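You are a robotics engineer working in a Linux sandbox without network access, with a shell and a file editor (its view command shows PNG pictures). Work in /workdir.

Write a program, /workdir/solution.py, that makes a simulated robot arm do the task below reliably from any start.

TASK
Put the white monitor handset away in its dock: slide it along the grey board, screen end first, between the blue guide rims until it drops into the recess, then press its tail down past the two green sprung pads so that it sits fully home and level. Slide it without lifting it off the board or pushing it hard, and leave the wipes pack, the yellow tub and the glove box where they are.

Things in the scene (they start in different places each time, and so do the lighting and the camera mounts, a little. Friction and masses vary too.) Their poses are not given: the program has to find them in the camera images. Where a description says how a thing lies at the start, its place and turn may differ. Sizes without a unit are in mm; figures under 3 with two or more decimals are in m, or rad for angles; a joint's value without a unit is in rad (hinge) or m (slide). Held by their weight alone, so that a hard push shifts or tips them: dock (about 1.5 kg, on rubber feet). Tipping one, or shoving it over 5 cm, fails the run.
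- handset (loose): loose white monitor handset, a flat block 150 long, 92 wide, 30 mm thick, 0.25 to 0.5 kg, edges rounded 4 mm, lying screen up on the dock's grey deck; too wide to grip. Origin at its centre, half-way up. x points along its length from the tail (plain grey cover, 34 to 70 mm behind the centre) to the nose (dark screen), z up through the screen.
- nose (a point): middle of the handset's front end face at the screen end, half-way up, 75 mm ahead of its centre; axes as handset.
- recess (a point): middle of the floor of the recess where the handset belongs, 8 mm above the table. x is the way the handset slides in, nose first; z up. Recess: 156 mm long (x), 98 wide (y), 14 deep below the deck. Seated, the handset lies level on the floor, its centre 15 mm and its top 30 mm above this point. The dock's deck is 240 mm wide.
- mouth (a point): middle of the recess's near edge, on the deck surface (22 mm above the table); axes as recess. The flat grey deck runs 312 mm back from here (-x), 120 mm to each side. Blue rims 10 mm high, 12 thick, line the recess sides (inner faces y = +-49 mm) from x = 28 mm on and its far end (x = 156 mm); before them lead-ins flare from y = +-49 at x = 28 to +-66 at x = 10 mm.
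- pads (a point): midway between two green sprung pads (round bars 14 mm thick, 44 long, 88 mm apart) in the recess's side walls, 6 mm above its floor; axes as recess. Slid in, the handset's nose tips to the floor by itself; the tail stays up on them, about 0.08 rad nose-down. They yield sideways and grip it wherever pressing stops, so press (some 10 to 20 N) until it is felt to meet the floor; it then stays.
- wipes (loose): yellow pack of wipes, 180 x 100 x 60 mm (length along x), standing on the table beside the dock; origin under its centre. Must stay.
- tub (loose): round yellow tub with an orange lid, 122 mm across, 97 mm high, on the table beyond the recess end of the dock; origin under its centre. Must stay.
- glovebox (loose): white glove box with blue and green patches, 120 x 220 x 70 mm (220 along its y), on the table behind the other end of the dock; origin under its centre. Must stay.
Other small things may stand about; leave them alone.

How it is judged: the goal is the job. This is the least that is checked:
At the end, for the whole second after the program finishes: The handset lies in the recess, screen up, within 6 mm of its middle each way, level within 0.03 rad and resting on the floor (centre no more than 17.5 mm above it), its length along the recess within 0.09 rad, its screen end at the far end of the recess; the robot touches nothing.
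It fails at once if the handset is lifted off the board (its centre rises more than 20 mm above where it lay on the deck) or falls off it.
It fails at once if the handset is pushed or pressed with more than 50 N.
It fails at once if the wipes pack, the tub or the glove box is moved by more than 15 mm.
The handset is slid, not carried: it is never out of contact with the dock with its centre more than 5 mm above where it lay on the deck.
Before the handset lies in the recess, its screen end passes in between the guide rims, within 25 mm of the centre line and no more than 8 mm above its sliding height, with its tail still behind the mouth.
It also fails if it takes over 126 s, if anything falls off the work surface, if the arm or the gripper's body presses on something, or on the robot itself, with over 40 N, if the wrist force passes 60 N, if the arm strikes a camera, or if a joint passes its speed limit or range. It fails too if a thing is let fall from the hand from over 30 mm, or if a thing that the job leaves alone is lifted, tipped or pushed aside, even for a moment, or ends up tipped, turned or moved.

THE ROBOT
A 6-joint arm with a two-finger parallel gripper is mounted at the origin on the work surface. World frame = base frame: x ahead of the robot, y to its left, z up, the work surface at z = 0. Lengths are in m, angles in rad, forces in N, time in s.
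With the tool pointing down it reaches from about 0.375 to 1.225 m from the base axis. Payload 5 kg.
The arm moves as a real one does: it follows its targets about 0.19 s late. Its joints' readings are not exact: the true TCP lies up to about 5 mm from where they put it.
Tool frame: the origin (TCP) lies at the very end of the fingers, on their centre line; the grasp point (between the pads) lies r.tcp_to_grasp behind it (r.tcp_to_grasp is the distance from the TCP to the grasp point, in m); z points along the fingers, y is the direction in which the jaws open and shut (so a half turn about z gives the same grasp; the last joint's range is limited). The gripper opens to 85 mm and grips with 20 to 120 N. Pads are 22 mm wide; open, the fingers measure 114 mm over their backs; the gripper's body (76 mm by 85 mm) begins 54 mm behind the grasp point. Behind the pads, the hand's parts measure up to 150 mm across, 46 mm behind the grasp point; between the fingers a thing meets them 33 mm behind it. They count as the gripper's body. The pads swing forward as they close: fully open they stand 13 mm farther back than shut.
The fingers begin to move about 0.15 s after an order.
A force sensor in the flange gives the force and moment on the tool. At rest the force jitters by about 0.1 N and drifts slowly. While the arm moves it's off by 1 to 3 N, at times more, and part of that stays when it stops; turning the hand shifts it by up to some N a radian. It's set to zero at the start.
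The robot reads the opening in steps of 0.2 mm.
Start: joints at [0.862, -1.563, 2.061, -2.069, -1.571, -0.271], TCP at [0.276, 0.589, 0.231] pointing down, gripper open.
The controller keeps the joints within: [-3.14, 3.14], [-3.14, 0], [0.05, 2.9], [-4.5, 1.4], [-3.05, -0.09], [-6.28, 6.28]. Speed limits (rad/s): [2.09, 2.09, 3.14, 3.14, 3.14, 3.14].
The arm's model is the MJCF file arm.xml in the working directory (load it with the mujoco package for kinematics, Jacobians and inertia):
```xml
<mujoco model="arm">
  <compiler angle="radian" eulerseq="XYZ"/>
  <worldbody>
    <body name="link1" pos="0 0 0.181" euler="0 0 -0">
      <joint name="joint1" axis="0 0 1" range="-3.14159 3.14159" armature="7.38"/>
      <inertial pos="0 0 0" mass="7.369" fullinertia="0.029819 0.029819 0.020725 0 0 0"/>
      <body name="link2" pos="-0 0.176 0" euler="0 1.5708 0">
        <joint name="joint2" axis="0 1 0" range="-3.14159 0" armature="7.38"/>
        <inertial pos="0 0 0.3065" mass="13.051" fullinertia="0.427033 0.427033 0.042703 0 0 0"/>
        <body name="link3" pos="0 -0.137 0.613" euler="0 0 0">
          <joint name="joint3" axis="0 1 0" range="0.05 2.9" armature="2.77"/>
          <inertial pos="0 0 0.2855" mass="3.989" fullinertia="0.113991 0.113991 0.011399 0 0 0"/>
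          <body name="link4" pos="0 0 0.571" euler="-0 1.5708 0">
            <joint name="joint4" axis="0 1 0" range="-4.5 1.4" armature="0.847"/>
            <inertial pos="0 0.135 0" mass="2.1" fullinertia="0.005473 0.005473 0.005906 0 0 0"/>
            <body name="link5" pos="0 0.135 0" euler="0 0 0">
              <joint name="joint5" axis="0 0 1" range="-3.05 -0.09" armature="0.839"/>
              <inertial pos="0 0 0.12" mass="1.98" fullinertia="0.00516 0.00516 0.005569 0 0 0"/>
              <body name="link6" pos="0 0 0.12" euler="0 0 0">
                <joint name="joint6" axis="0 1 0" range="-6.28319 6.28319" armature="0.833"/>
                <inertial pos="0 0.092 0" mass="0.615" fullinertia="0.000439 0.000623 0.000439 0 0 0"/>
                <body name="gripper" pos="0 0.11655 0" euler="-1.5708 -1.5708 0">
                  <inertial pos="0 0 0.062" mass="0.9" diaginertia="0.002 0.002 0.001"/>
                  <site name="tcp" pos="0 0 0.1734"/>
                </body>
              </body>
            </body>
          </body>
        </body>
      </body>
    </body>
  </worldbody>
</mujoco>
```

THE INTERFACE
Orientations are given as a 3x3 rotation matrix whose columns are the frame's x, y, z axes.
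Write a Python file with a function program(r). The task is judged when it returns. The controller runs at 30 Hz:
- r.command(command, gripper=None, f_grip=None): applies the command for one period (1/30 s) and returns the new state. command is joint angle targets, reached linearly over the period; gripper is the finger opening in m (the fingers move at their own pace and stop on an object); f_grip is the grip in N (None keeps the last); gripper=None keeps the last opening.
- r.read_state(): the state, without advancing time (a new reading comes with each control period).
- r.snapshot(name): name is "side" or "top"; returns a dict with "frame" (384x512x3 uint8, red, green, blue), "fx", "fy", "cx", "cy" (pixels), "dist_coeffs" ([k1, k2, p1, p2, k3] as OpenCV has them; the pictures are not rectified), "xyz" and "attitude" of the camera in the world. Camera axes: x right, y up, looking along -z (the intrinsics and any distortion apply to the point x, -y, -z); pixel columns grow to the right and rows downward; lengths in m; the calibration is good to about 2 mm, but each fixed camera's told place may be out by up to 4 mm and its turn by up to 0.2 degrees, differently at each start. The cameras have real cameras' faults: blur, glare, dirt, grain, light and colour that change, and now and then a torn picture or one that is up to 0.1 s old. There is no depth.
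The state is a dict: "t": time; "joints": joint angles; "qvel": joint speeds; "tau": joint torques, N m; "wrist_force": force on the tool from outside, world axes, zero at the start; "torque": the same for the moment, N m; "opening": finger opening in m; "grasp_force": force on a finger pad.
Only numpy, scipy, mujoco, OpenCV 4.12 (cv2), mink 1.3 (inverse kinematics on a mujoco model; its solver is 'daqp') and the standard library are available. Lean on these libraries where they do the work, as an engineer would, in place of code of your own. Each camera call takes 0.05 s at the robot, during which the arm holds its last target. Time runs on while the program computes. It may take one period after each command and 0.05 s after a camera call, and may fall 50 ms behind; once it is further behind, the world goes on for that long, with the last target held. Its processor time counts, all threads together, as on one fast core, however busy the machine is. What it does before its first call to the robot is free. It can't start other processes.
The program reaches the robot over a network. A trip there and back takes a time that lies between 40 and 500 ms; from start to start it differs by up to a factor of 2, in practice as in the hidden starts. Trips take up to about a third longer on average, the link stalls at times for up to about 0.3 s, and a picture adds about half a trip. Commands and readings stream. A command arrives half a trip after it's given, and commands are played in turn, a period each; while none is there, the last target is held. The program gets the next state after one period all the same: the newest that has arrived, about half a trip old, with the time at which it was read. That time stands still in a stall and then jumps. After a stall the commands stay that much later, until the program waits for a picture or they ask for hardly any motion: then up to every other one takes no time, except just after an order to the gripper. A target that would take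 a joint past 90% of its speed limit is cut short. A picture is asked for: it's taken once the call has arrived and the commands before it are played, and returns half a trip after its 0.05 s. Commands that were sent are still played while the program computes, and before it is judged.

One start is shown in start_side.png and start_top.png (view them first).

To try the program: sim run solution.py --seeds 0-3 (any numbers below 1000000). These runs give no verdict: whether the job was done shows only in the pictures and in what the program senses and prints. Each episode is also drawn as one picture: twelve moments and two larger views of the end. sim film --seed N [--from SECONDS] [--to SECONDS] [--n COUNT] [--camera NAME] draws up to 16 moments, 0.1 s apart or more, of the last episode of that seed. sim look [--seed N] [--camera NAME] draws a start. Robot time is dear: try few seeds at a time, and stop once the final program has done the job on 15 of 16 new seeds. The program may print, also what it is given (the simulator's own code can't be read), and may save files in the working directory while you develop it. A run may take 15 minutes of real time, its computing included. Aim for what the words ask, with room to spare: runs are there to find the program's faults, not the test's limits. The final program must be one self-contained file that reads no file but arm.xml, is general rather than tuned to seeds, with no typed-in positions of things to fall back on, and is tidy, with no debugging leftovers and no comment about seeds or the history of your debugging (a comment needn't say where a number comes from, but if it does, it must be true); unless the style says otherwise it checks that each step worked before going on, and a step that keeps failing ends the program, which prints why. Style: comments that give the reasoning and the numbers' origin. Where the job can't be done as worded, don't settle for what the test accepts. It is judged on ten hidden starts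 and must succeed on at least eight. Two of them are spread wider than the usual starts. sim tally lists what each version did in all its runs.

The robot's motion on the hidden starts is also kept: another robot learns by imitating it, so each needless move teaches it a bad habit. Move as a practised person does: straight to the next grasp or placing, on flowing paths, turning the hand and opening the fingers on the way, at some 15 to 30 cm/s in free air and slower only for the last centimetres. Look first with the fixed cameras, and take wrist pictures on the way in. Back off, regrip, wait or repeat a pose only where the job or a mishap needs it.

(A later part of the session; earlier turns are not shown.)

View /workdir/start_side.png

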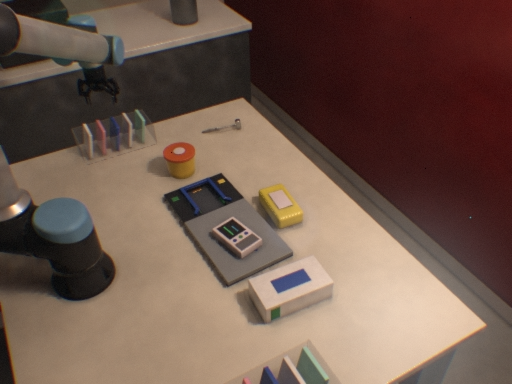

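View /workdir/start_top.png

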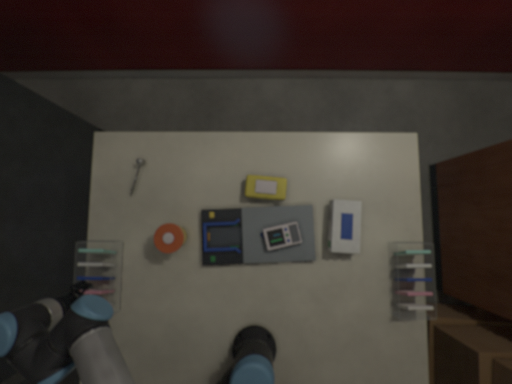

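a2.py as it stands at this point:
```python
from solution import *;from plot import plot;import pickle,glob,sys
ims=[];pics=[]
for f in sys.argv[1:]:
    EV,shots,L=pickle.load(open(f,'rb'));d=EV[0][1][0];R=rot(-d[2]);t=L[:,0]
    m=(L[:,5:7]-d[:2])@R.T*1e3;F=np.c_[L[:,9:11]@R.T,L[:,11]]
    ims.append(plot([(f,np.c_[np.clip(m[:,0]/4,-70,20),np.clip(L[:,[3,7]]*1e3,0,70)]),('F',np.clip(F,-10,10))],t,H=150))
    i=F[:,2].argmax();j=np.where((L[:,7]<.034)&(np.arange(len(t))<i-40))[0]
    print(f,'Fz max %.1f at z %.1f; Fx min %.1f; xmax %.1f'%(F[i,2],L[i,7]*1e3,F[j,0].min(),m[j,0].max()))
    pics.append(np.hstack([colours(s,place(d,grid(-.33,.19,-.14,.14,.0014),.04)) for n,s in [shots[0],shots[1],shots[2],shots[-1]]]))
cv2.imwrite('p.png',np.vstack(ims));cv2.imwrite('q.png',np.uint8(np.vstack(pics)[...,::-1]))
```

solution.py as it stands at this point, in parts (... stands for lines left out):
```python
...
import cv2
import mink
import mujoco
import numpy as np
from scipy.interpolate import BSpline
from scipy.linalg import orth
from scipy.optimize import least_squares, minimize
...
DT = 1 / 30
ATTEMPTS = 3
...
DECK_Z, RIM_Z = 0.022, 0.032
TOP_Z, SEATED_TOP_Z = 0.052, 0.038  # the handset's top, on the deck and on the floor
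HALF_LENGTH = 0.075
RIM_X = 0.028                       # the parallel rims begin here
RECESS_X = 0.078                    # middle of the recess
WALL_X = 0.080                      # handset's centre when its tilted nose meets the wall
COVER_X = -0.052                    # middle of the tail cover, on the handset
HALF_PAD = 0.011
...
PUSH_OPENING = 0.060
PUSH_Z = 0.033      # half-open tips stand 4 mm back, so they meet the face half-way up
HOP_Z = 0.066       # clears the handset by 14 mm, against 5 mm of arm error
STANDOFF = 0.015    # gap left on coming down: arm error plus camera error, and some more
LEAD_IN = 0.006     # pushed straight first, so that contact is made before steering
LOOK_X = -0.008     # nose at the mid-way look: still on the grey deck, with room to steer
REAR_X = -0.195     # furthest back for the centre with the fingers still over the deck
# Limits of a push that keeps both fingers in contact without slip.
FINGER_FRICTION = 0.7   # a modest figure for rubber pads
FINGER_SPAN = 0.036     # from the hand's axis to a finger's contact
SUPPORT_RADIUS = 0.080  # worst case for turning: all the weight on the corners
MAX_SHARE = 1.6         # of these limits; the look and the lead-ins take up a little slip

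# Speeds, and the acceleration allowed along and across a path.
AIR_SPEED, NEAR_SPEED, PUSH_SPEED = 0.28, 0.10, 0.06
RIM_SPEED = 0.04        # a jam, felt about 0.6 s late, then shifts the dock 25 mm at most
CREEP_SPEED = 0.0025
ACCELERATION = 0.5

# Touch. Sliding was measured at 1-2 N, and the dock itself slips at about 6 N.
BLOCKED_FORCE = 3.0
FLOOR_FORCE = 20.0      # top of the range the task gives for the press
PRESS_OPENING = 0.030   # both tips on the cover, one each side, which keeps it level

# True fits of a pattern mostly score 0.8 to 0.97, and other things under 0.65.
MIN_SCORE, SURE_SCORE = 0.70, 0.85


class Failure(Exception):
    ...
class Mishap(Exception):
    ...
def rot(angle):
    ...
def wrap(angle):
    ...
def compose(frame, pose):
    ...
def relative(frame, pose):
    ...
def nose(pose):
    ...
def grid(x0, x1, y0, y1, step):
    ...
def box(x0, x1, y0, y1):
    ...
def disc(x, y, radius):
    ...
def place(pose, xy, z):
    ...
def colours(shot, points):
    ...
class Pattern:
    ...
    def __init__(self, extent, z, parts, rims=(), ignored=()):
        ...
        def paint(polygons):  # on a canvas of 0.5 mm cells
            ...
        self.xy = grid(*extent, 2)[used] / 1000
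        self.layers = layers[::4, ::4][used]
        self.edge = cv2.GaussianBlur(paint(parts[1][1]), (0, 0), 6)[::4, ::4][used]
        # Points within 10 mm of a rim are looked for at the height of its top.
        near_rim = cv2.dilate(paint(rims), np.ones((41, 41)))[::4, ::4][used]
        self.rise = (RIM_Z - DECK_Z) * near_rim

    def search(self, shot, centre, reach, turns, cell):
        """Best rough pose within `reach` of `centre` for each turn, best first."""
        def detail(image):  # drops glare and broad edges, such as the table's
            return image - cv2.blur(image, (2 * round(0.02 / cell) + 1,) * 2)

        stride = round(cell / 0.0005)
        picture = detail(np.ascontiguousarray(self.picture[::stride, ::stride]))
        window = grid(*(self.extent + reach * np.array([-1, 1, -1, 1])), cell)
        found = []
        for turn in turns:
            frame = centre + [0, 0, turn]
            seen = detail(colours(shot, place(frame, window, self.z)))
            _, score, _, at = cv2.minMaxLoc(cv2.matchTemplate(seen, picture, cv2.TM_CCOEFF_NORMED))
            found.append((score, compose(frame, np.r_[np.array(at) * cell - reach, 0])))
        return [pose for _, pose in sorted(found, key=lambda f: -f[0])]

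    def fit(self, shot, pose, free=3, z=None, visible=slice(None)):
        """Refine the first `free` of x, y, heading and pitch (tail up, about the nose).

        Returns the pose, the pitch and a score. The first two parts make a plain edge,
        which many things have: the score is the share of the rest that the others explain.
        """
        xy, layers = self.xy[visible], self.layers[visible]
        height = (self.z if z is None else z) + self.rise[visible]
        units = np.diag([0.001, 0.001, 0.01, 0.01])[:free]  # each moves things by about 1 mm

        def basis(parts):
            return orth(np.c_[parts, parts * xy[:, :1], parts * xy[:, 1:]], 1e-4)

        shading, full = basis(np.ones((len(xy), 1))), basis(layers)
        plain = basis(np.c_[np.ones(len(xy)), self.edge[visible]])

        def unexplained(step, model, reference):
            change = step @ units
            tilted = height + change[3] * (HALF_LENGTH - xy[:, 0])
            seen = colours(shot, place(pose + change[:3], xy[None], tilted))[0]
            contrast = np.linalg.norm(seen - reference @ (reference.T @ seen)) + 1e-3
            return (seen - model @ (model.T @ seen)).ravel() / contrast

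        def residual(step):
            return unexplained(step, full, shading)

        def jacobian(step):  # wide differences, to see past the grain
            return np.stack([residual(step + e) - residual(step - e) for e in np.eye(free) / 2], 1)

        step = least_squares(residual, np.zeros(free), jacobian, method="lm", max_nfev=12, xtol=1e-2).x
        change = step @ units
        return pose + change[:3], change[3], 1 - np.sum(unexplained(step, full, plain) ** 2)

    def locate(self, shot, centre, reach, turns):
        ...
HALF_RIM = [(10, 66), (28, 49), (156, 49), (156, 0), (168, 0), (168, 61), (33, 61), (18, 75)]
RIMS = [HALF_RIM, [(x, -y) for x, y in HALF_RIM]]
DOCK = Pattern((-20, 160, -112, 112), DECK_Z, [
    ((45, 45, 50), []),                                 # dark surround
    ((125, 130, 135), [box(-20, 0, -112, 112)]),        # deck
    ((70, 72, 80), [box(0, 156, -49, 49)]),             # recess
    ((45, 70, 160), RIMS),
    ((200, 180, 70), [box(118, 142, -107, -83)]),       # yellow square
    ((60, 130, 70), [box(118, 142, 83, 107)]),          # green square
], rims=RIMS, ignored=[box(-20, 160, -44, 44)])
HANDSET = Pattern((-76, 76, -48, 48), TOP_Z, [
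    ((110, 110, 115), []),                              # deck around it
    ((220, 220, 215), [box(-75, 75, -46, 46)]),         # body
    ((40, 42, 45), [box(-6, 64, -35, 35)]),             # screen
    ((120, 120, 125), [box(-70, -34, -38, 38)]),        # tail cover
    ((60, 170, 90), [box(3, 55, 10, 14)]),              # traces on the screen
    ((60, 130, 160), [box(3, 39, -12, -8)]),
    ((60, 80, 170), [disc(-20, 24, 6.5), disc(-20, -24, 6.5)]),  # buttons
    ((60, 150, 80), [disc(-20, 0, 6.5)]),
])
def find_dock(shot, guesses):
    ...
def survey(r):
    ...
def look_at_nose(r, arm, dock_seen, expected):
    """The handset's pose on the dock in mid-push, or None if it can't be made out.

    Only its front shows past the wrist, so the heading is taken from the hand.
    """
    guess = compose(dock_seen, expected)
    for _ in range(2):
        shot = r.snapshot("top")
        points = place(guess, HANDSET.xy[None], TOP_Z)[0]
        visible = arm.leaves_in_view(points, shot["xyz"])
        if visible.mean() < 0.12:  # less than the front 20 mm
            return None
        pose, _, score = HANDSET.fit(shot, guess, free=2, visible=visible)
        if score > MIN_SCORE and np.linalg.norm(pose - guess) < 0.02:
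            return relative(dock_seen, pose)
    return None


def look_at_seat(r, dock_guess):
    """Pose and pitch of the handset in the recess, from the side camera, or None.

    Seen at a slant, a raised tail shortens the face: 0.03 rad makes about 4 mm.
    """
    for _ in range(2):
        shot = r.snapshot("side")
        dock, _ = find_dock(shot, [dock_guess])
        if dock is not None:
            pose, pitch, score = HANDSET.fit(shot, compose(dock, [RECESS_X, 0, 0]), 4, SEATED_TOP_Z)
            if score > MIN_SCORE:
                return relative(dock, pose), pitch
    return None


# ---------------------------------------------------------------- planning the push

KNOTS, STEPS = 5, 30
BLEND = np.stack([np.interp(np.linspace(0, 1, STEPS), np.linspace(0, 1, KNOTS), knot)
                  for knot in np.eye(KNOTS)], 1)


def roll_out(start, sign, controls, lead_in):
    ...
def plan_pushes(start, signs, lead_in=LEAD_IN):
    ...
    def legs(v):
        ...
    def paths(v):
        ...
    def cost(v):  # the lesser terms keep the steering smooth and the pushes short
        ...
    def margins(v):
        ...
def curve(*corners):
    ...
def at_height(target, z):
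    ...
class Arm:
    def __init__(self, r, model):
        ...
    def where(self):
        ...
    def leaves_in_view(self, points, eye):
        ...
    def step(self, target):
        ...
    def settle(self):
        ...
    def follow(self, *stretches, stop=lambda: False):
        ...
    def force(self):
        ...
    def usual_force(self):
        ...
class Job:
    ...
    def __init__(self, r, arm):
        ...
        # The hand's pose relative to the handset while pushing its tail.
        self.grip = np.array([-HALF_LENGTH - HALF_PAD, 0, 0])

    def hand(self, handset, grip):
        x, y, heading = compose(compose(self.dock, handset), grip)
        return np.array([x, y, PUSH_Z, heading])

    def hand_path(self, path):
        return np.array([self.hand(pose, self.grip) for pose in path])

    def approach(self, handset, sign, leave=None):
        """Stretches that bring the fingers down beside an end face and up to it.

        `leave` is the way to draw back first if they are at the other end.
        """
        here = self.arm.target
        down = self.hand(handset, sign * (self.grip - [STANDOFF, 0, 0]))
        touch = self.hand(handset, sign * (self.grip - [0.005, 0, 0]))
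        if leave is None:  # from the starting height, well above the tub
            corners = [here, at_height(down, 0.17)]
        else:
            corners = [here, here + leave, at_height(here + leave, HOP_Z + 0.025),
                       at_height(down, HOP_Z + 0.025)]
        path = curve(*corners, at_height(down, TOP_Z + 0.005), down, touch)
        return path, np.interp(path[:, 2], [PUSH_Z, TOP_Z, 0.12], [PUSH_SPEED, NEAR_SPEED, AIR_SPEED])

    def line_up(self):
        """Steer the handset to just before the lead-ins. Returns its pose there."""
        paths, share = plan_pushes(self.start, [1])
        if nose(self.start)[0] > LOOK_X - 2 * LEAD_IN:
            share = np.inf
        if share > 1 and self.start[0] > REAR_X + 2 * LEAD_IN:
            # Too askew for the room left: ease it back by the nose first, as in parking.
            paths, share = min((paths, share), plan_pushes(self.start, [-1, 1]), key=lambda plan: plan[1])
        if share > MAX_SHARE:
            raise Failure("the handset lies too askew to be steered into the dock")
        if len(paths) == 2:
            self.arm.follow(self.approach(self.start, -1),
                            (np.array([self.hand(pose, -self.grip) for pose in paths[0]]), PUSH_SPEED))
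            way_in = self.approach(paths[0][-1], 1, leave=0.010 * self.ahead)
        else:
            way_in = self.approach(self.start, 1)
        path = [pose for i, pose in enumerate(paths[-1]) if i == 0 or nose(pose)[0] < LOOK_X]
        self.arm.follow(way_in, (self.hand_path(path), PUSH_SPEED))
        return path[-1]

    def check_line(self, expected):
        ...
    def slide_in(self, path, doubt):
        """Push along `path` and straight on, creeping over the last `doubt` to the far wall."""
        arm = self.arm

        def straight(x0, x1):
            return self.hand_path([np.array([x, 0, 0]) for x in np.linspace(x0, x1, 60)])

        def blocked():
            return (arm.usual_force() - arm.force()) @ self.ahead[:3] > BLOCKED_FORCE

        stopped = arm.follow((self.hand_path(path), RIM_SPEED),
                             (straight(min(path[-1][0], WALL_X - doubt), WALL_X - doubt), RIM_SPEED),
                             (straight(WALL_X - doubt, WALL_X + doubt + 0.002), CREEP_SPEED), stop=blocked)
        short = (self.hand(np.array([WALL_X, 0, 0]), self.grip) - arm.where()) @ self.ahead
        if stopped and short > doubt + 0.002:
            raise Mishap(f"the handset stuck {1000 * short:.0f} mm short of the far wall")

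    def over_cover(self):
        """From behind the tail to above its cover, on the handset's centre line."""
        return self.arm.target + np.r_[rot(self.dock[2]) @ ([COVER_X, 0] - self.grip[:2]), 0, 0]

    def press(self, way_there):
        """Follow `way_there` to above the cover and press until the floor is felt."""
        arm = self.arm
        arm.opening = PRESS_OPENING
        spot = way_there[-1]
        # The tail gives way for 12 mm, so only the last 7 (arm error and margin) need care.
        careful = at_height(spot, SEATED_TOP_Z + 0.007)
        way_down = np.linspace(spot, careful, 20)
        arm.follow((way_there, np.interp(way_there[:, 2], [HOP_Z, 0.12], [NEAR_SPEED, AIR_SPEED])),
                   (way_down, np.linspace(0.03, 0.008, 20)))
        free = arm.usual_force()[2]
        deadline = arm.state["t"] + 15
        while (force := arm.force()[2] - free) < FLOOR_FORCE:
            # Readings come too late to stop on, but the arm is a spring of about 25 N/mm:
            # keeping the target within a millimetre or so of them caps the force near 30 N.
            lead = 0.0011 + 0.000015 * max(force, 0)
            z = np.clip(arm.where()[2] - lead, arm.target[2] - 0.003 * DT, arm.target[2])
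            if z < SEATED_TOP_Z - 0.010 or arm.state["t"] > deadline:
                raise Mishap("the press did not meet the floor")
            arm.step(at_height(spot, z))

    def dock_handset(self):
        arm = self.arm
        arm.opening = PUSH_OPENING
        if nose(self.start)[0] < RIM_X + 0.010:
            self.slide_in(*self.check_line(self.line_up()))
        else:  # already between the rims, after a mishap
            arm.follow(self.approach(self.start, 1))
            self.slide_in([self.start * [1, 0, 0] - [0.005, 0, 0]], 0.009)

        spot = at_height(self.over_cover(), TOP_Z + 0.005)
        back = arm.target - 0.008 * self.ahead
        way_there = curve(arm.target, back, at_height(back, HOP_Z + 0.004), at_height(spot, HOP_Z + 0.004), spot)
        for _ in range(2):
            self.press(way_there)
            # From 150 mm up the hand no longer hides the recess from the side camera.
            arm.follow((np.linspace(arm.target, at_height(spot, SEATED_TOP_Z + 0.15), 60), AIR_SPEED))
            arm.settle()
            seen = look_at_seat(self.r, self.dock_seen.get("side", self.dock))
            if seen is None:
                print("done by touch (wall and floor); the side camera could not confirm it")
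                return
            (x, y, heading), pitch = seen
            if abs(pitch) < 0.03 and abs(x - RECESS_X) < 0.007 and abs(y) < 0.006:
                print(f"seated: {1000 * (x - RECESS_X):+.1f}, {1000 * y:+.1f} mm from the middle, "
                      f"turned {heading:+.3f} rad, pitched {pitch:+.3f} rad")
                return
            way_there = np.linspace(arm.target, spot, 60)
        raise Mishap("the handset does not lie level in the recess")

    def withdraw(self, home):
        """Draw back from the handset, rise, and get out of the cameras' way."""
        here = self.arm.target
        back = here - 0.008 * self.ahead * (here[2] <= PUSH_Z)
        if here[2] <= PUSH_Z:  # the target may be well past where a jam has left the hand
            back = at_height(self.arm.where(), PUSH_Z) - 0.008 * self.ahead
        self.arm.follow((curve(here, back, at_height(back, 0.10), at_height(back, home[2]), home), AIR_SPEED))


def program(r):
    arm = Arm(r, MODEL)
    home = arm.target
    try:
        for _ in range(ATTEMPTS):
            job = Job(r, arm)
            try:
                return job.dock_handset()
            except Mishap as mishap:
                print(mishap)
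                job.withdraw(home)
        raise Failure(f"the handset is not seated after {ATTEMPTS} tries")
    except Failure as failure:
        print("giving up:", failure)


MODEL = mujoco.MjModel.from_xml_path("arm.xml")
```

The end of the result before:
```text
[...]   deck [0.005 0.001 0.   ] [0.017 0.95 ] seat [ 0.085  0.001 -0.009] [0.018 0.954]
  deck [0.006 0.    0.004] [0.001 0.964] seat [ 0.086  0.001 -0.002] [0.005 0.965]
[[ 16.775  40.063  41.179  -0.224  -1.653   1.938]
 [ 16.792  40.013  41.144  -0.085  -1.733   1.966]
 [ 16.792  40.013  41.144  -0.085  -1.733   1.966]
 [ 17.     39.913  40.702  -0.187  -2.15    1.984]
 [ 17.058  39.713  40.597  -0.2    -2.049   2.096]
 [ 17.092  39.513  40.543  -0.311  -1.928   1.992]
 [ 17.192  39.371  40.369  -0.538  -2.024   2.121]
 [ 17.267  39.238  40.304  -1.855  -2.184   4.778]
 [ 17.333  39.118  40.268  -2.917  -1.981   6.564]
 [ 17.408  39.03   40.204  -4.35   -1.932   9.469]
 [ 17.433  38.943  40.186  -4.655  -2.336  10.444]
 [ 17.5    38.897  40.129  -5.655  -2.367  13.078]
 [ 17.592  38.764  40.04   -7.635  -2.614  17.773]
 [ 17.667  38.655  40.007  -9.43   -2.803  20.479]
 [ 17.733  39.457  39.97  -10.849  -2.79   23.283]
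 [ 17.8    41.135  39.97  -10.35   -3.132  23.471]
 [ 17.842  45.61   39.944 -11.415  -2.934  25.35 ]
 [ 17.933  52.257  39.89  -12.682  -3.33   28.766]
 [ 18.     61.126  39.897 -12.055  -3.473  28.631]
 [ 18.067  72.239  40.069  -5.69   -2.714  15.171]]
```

```bash
cd /workdir; python - <<'E'
s=open('solution.py').read()
def rep(a,b):
    global s
    assert s.count(a)==1,a
    s=s.replace(a,b)
a=s.index("def look_at_seat");b=s.index("# ---------------------------------------------------------------- planning")
s=s[:a]+'''def look_at_seat(r, dock):
    """The handset's pitch in the recess, from the side camera, or None if it isn't seen.

    Seen at a slant, a raised tail shortens the face: 0.03 rad makes about 4 mm.
    """
    # The outline is left out, as the white flanks show there and bias the fit.
    inner = np.all(np.abs(HANDSET.xy) < [0.0725, 0.042], axis=1)
    for _ in range(2):
        shot = r.snapshot("side")
        guess = HANDSET.search(shot, compose(dock, [RECESS_X, 0, 0]), 0.016, [0], 0.004, SEATED_TOP_Z)[0]
        _, pitch, score = HANDSET.fit(shot, guess, free=4, z=SEATED_TOP_Z, visible=inner)
        if score > MIN_SCORE:
            return pitch - 0.01  # what a level handset was measured to read
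    return None


'''+s[b:]
rep("def search(self, shot, centre, reach, turns, cell):","def search(self, shot, centre, reach, turns, cell, z=None):")
rep("place(frame, window, self.z)","place(frame, window, z or self.z)")
rep("(self.z if z is None else z)","(z or self.z)")
rep("FLOOR_FORCE = 20.0      # top of the range the task gives for the press","FLOOR_FORCES = 15, 24   # first press, second press; the pads were measured at about 3 N")
rep("def press(self, way_there):","def press(self, way_there, floor_force):")
a=s.index("        free = arm.usual_force()[2]");b=s.index("            if z < SEATED_TOP_Z")
s=s[:a]+'''        # Readings come too late to stop on. But the arm is a spring, so the force is capped
        # by keeping the target only a little below the sensed height. Its give was measured
        # as 0.026 mm/N at a reach of 0.47 m and 0.045 at 0.64: it grows with reach squared.
        lead = (floor_force + 15) * 0.00011 * (spot[:2] @ spot[:2])
        unloaded = arm.usual_force()[2]
        deadline = arm.state["t"] + 20
        while arm.force()[2] - unloaded < floor_force:
            z = np.clip(arm.where()[2] - lead, arm.target[2] - 0.003 * DT, arm.target[2])
'''+s[b:]
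rep('''        for _ in range(2):
            self.press(way_there)''','''        for floor_force in FLOOR_FORCES:
            self.press(way_there, floor_force)''')
a=s.index("            seen = look_at_seat");b=s.index("            way_there = np.linspace")
s=s[:a]+'''            pitch = look_at_seat(self.r, self.dock_seen.get("side", self.dock))
            if pitch is None:
                raise Mishap("the side camera doesn't show the handset in the recess")
            if abs(pitch) < 0.03:
                print(f"seated, pitch {pitch:+.3f} rad")
                return
'''+s[b:]
rep("""                raise Mishap("the side camera doesn't show the handset in the recess")
""","""                print("pressed to the floor by touch; the side camera could not confirm it")
                return
""")
rep('''        stopped = arm.follow((self.hand_path(path), RIM_SPEED),
                             (straight(min(path[-1][0], WALL_X - doubt), WALL_X - doubt), RIM_SPEED),
                             (straight(WALL_X - doubt, WALL_X + doubt + 0.002), CREEP_SPEED), stop=blocked)
''','''        near_wall = WALL_X - doubt
        stopped = arm.follow(
            (self.hand_path(path), RIM_SPEED),
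            (straight(min(path[-1][0], near_wall), near_wall), np.linspace(RIM_SPEED, PUSH_SPEED, 60)),
            (straight(near_wall, WALL_X + doubt + 0.002), CREEP_SPEED), stop=blocked)
''')
open('solution.py','w').write(s)
E
rm logs/r_*; cat solution.py devtail.py > dev.py; sim run dev.py --seeds 3,5,6,7,8,9 | grep -v drawn; python a2.py logs/r_*
```

View /workdir/p.png

```text
seed 3: ran (26.57 s, 0.22 s of it while the program computed)
  peaks (forces smoothed over 0.04 s; joint_speed as a share of its limit): {'wrist_N': 22.17, 'joint_speed': 0.36}
  printed:
      . survey (array([ 0.467, -0.027,  1.608]), array([-0.187, -0.002, -0.245])) cpu 0.54
      . plan_pushes 0.4105238881628105 cpu 0.02
      . look_at_nose ('exp', array([-83.247, -11.394,  46.67 ]), 'err', array([-3.31 ,  0.102,  0.   ])) cpu 0.02
      . plan_pushes 0.3668152126188993 cpu 0.01
    seated, pitch +0.007 rad
    logs/r_466_-26.pkl
seed 5: ran (24.04 s, 0.18 s of it while the program computed)
  peaks (forces smoothed over 0.04 s; joint_speed as a share of its limit): {'wrist_N': 27.92, 'joint_speed': 0.3}
  printed:
      . survey (array([ 0.653, -0.035,  1.485]), array([-0.191, -0.008, -0.323])) cpu 0.42
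      . plan_pushes 0.5632124072603971 cpu 0.02
      . look_at_nose ('exp', array([-84.583, -17.116,  91.232]), 'err', array([ 2.087, -1.455,  0.   ])) cpu 0.03
      . plan_pushes 0.6489645366376793 cpu 0.02
    seated, pitch -0.002 rad
    logs/r_652_-34.pkl
seed 6: ran (23.63 s, 0.23 s of it while the program computed)
  peaks (forces smoothed over 0.04 s; joint_speed as a share of its limit): {'wrist_N': 20.92, 'joint_speed': 0.36}
  printed:
      . survey (array([0.469, 0.029, 1.524]), array([-0.135,  0.01 , -0.125])) cpu 0.48
      . plan_pushes 0.14239476175803722 cpu 0.02
      . look_at_nose ('exp', array([-85.299,   1.104, -38.5  ]), 'err', array([-0.747, -0.306,  0.   ])) cpu 0.03
      . plan_pushes 0.1497390208171777 cpu 0.01
    seated, pitch +0.007 rad
    logs/r_469_29.pkl
seed 7: ran (23.87 s, 0.21 s of it while the program computed)
  peaks (forces smoothed over 0.04 s; joint_speed as a share of its limit): {'wrist_N': 26.09, 'joint_speed': 0.32}
  printed:
      . survey (array([ 0.578, -0.035,  1.467]), array([-0.176,  0.028,  0.22 ])) cpu 0.47
      . plan_pushes 0.7062006798961404 cpu 0.02
      . look_at_nose ('exp', array([ -84.021,   22.086, -131.696]), 'err', array([-1.385,  0.772,  0.   ])) cpu 0.02
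      . plan_pushes 0.698587849959291 cpu 0.01
    seated, pitch +0.001 rad
    logs/r_578_-35.pkl
seed 8: ran (21.76 s, 0.22 s of it while the program computed)
  peaks (forces smoothed over 0.04 s; joint_speed as a share of its limit): {'wrist_N': 23.23, 'joint_speed': 0.32}
  printed:
      . survey (array([0.493, 0.026, 1.685]), array([-0.142, -0.007, -0.092])) cpu 0.39
      . plan_pushes 0.35042864688703923 cpu 0.01
      . look_at_nose ('exp', array([-85.43 , -10.141,  34.877]), 'err', array([-3.955,  0.384,  0.   ])) cpu 0.02
      . plan_pushes 0.301632359504588 cpu 0.01
    seated, pitch +0.007 rad
    logs/r_493_26.pkl
seed 9: ran (24.53 s, 0.2 s of it while the program computed)
  peaks (forces smoothed over 0.04 s; joint_speed as a share of its limit): {'wrist_N': 29.73, 'joint_speed': 0.28}
  printed:
      . survey (array([0.658, 0.079, 1.683]), array([-0.151,  0.03 ,  0.288])) cpu 0.41
      . plan_pushes 1.038796541564074 cpu 0.02
      . plan_pushes 0.30070958218483645 cpu 0.08
      . look_at_nose ('exp', array([-84.984,   9.233, -53.608]), 'err', array([1.499, 1.338, 0.   ])) cpu 0.02
      . plan_pushes 0.36329994586520764 cpu 0.01
    seated, pitch -0.003 rad
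    logs/r_657_79.pkl
6 run
logs/r_466_-26.pkl Fz max 20.6 at z 39.7; Fx min -8.3; xmax -1.8
logs/r_469_29.pkl Fz max 21.0 at z 39.7; Fx min -7.6; xmax -4.2
logs/r_493_26.pkl Fz max 22.1 at z 39.7; Fx min -9.3; xmax -1.8
logs/r_578_-35.pkl Fz max 25.2 at z 39.8; Fx min -6.7; xmax -4.3
logs/r_652_-34.pkl Fz max 27.1 at z 39.9; Fx min -8.5; xmax -6.9
logs/r_657_79.pkl Fz max 27.7 at z 39.9; Fx min -7.5; xmax -8.5
```

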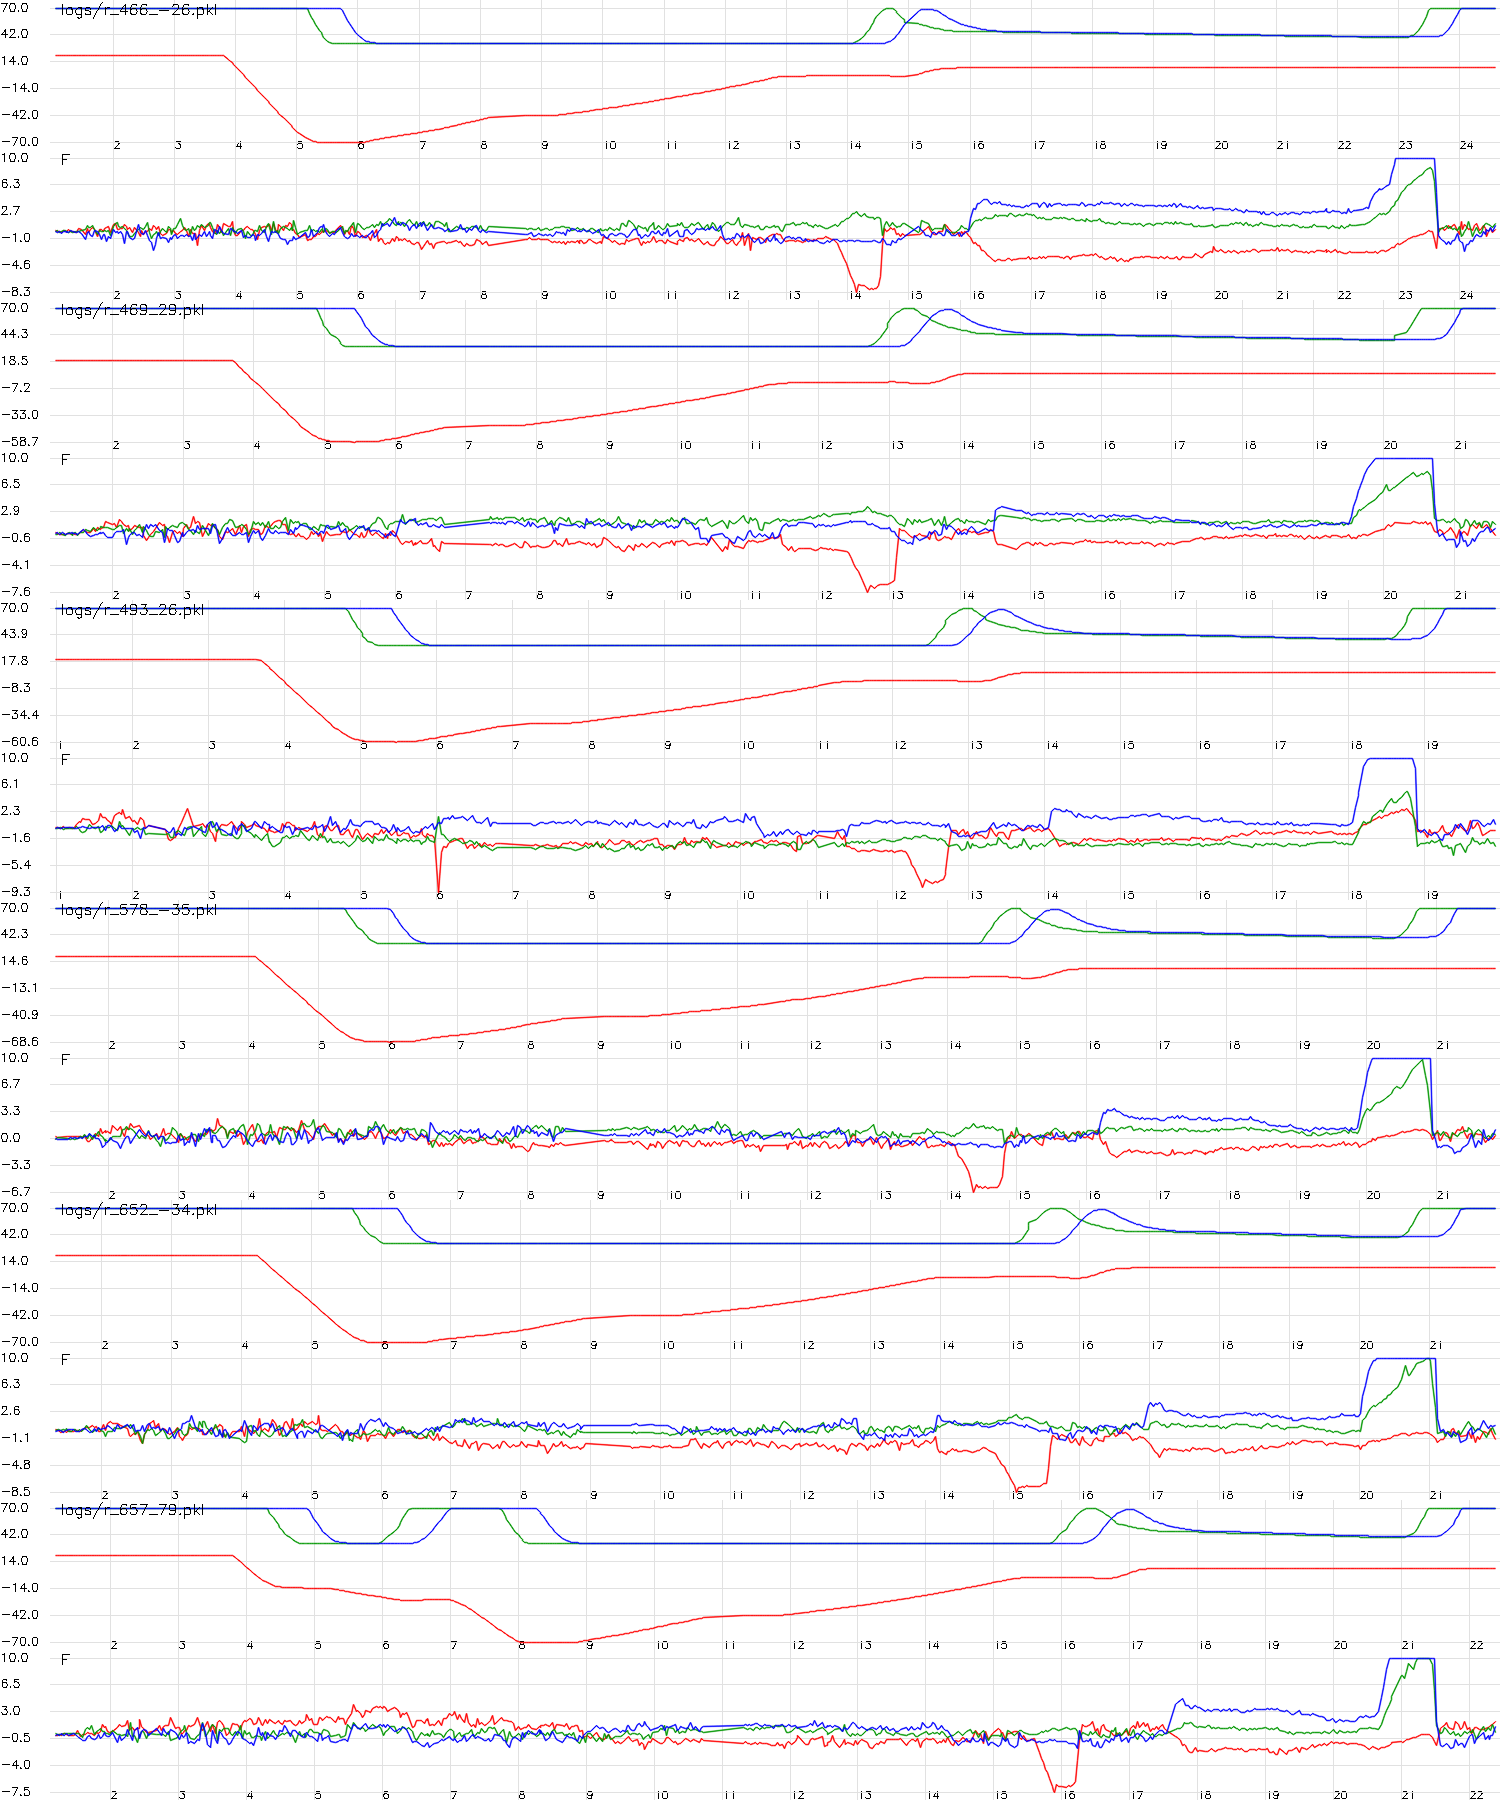

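```bash
cd /workdir; python - <<'E'
s=open('solution.py').read()
def rep(a,b):
    global s
    assert s.count(a)==1,a
    s=s.replace(a,b)
rep('''Its give was measured
        # as 0.026 mm/N at a reach of 0.47 m and 0.045 at 0.64: it grows with reach squared.
        lead = (floor_force + 15) * 0.00011 * (spot[:2] @ spot[:2])''','''Its give grows with
        # reach (measured: about 0.03 mm/N at 0.47 m, 0.045 at 0.64); 15 N extra keeps it going.
        lead = (floor_force + 15) * 0.00007 * np.linalg.norm(spot[:2])''')
rep("15, 24 ","15, 22 ")
rep("AIR_SPEED, NEAR_SPEED, PUSH_SPEED = 0.28, 0.10, 0.06","AIR_SPEED, NEAR_SPEED, TOUCH_SPEED, PUSH_SPEED = 0.28, 0.10, 0.03, 0.06")
rep("[PUSH_SPEED, NEAR_SPEED, AIR_SPEED]","[TOUCH_SPEED, NEAR_SPEED, AIR_SPEED]")
rep('''    def hand_path(self, path):
        return np.array([self.hand(pose, self.grip) for pose in path])
''','''    def hand_path(self, path, sign=1):
        return np.array([self.hand(pose, sign * self.grip) for pose in path])

    def push(self, path, sign):
        """The stretch for a push: it meets the handset gently, then picks up speed."""
        travel = np.linalg.norm(np.array(path)[:, :2] - path[0][:2], axis=1)
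        return self.hand_path(path, sign), np.interp(travel, [0, 0.015], [TOUCH_SPEED, PUSH_SPEED])
''')
rep('''self.approach(self.start, -1),
                            (np.array([self.hand(pose, -self.grip) for pose in paths[0]]), PUSH_SPEED))''',"self.approach(self.start, -1), self.push(paths[0], -1))")
rep("(self.hand_path(path), PUSH_SPEED))\n        return path[-1]","self.push(path, 1))\n        return path[-1]")
rep('"""Stretches that bring','"""The stretch that brings')
a=s.index("        here = self.arm.target\n        back = here - 0.008 * self.ahead * ");b=s.index("def program")
s=s[:a]+'''        here = self.arm.target
        # From the sensed place, since after a jam the target is well ahead of it.
        back = at_height(self.arm.where(), here[2]) - 0.010 * self.ahead
        path = curve(here, back, at_height(back, here[2] + 0.04), at_height(back, home[2]), home)
        self.arm.follow((path, AIR_SPEED))


'''+s[b:]
rep('''

MODEL = mujoco.MjModel.from_xml_path("arm.xml")
''','')
rep("arm = Arm(r, MODEL)",'arm = Arm(r, mujoco.MjModel.from_xml_path("arm.xml"))')
open('solution.py','w').write(s)
E
cat > stage.py <<'E'

def prelude(r):
    arm=Arm(r,mujoco.MjModel.from_xml_path("arm.xml"));home=arm.target;job=Job(r,arm);arm.opening=PUSH_OPENING
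    s=np.sign(job.start[2]); tgt=np.array([job.start[0]+.06,job.start[1]+s*.025,s*.5])
    G=compose(tgt,[HALF_LENGTH-RIM_X,0,0])
    (p,),sh=plan_pushes(relative(G,job.start),[1]);print('staging',tgt,sh)
    arm.follow(job.approach(job.start,1),job.push([compose(G,x) for x in p],1));arm.settle();arm.settle();job.withdraw(home);arm.settle()
E
cat > jam.py <<'E'

_l=look_at_nose;CNT=[0]
def look_at_nose(*a):
    o=_l(*a);CNT[0]+=1
    if CNT[0]==1:
        globals()['MAX_SHARE']=9;return o+[0,.011,0]
    globals()['MAX_SHARE']=1.6
    return o
E
cat > blind.py <<'E'

def look_at_nose(*a): return None
_p=Job.press
def press(s,w,f):
    if f==15: s.arm.opening=PRESS_OPENING;s.arm.follow((w,.1));return
    _p(s,w,f)
Job.press=press
_s=look_at_seat
def look_at_seat(*a):
    o=_s(*a);print('pitch',o);return o
E
rm logs/r_*
for p in "stage 5,7" "jam 2,8" "blind 3"; do set -- $p; cat solution.py devtail.py $1.py > dev_$1.py; sim run dev_$1.py --seeds $2; done;  python a2.py logs/r_*
```

View /workdir/p.png

View /workdir/q.png

```text
seed 5: ran (41.9 s, 0.5 s of it while the program computed)
  peaks (forces smoothed over 0.04 s; joint_speed as a share of its limit): {'wrist_N': 25.55, 'joint_speed': 0.3}
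  printed:
      . survey (array([ 0.653, -0.035,  1.485]), array([-0.191, -0.008, -0.323])) cpu 0.45
      . plan_pushes 0.4152424187158518 cpu 0.02
    staging [-0.131 -0.033 -0.5  ] 0.4152424187158518
      . survey (array([ 0.653, -0.035,  1.485]), array([-0.132, -0.033, -0.506])) cpu 0.37
      . plan_pushes 1.6556222636203621 cpu 0.02
      . plan_pushes 0.28841218098922605 cpu 0.06
      . look_at_nose ('exp', array([-85.335,  -8.665,  41.63 ]), 'err', array([ 1.92 , -0.273,  0.   ])) cpu 0.03
      . plan_pushes 0.3131139200966673 cpu 0.01
    seated, pitch -0.001 rad
    logs/r_652_-34.pkl
seed 7: ran (41.35 s, 0.51 s of it while the program computed)
  peaks (forces smoothed over 0.04 s; joint_speed as a share of its limit): {'wrist_N': 27.1, 'joint_speed': 0.32}
  printed:
      . survey (array([ 0.578, -0.035,  1.467]), array([-0.176,  0.028,  0.22 ])) cpu 0.46
      . plan_pushes 0.7436723190394676 cpu 0.02
    staging [-0.116  0.053  0.5  ] 0.7436723190394676
      . survey (array([ 0.578, -0.035,  1.463]), array([-0.114,  0.053,  0.502])) cpu 0.47
      . plan_pushes 2.2092637606845282 cpu 0.04
      . plan_pushes 0.2908667052342564 cpu 0.08
      . look_at_nose ('exp', array([-85.025,   8.785, -46.234]), 'err', array([-0.736,  0.903, -0.   ])) cpu 0.02
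      . plan_pushes 0.3148332273199502 cpu 0.01
    seated, pitch +0.001 rad
    logs/r_577_-35.pkl
seed 5 drawn, picture: /workdir/pics/film_33_5.png
seed 7 drawn, picture: /workdir/pics/film_33_7.png
2 run
seed 2: ran (36.46 s, 0.6 s of it while the program computed)
  peaks (forces smoothed over 0.04 s; joint_speed as a share of its limit): {'wrist_N': 27.43, 'joint_speed': 0.3}
  printed:
      . survey (array([0.632, 0.094, 1.408]), array([-0.159,  0.017, -0.314])) cpu 0.39
      . plan_pushes 0.38298044161148487 cpu 0.02
      . look_at_nose ('exp', array([-83.408,  -9.786,  28.449]), 'err', array([-1.162, -1.517,  0.   ])) cpu 0.02
      . plan_pushes 0.12836107235395358 cpu 0.01
    the handset stuck 136 mm short of the far wall
      . survey (array([0.641, 0.104, 1.422]), array([-0.05 , -0.001, -0.004])) cpu 0.78
      . plan_pushes inf cpu 0.09
      . plan_pushes 0.05598261206852228 cpu 0.07
      . look_at_nose ('exp', array([-59.624,  -0.522,   3.156]), 'err', array([-0.634,  0.201, -0.   ])) cpu 0.02
      . plan_pushes 0.03169271059073167 cpu 0.01
    seated, pitch -0.006 rad
    logs/r_631_94.pkl
seed 8: ran (37.8 s, 0.69 s of it while the program computed)
  peaks (forces smoothed over 0.04 s; joint_speed as a share of its limit): {'wrist_N': 26.37, 'joint_speed': 0.32}
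  printed:
      . survey (array([0.493, 0.026, 1.685]), array([-0.142, -0.007, -0.092])) cpu 0.45
      . plan_pushes 0.35042864688703923 cpu 0.01
      . look_at_nose ('exp', array([-85.43 , -10.141,  34.877]), 'err', array([-3.569,  0.233,  0.   ])) cpu 0.03
      . plan_pushes 0.2040592757351618 cpu 0.02
    the handset stuck 134 mm short of the far wall
      . survey (array([0.5  , 0.039, 1.693]), array([-0.05 , -0.003, -0.   ])) cpu 0.83
      . plan_pushes inf cpu 0.10
      . plan_pushes 0.10311599021454385 cpu 0.07
      . look_at_nose ('exp', array([-67.86 ,  -1.728,  18.349]), 'err', array([-1.406,  0.455,  0.   ])) cpu 0.02
      . plan_pushes 0.06741998330347174 cpu 0.01
    seated, pitch +0.010 rad
    logs/r_493_26.pkl
seed 2 drawn, picture: /workdir/pics/film_35_2.png
seed 8 drawn, picture: /workdir/pics/film_35_8.png
2 run
seed 3: ran (30.02 s, 0.22 s of it while the program computed)
  peaks (forces smoothed over 0.04 s; joint_speed as a share of its limit): {'wrist_N': 41.05, 'joint_speed': 0.36}
  printed:
      . survey (array([ 0.467, -0.027,  1.608]), array([-0.187, -0.002, -0.245])) cpu 0.47
      . plan_pushes 0.4105238881628105 cpu 0.01
    the nose can't be made out; relying on touch
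      . plan_pushes 0.40776383919852727 cpu 0.02
    pitch 0.08673043446789273
    pitch 0.006445271453416246
    seated, pitch +0.006 rad
    logs/r_466_-26.pkl
seed 3 drawn, picture: /workdir/pics/film_36_3.png
1 run
logs/r_466_-26.pkl Fz max 38.1 at z 39.5; Fx min -8.5; xmax -1.8
logs/r_493_26.pkl Fz max 25.9 at z 39.7; Fx min -10.4; xmax 56.2
logs/r_577_-35.pkl Fz max 25.8 at z 39.8; Fx min -6.6; xmax -4.8
logs/r_631_94.pkl Fz max 26.0 at z 40.0; Fx min -10.9; xmax 53.8
logs/r_652_-34.pkl Fz max 24.4 at z 39.9; Fx min -8.6; xmax -7.0
```

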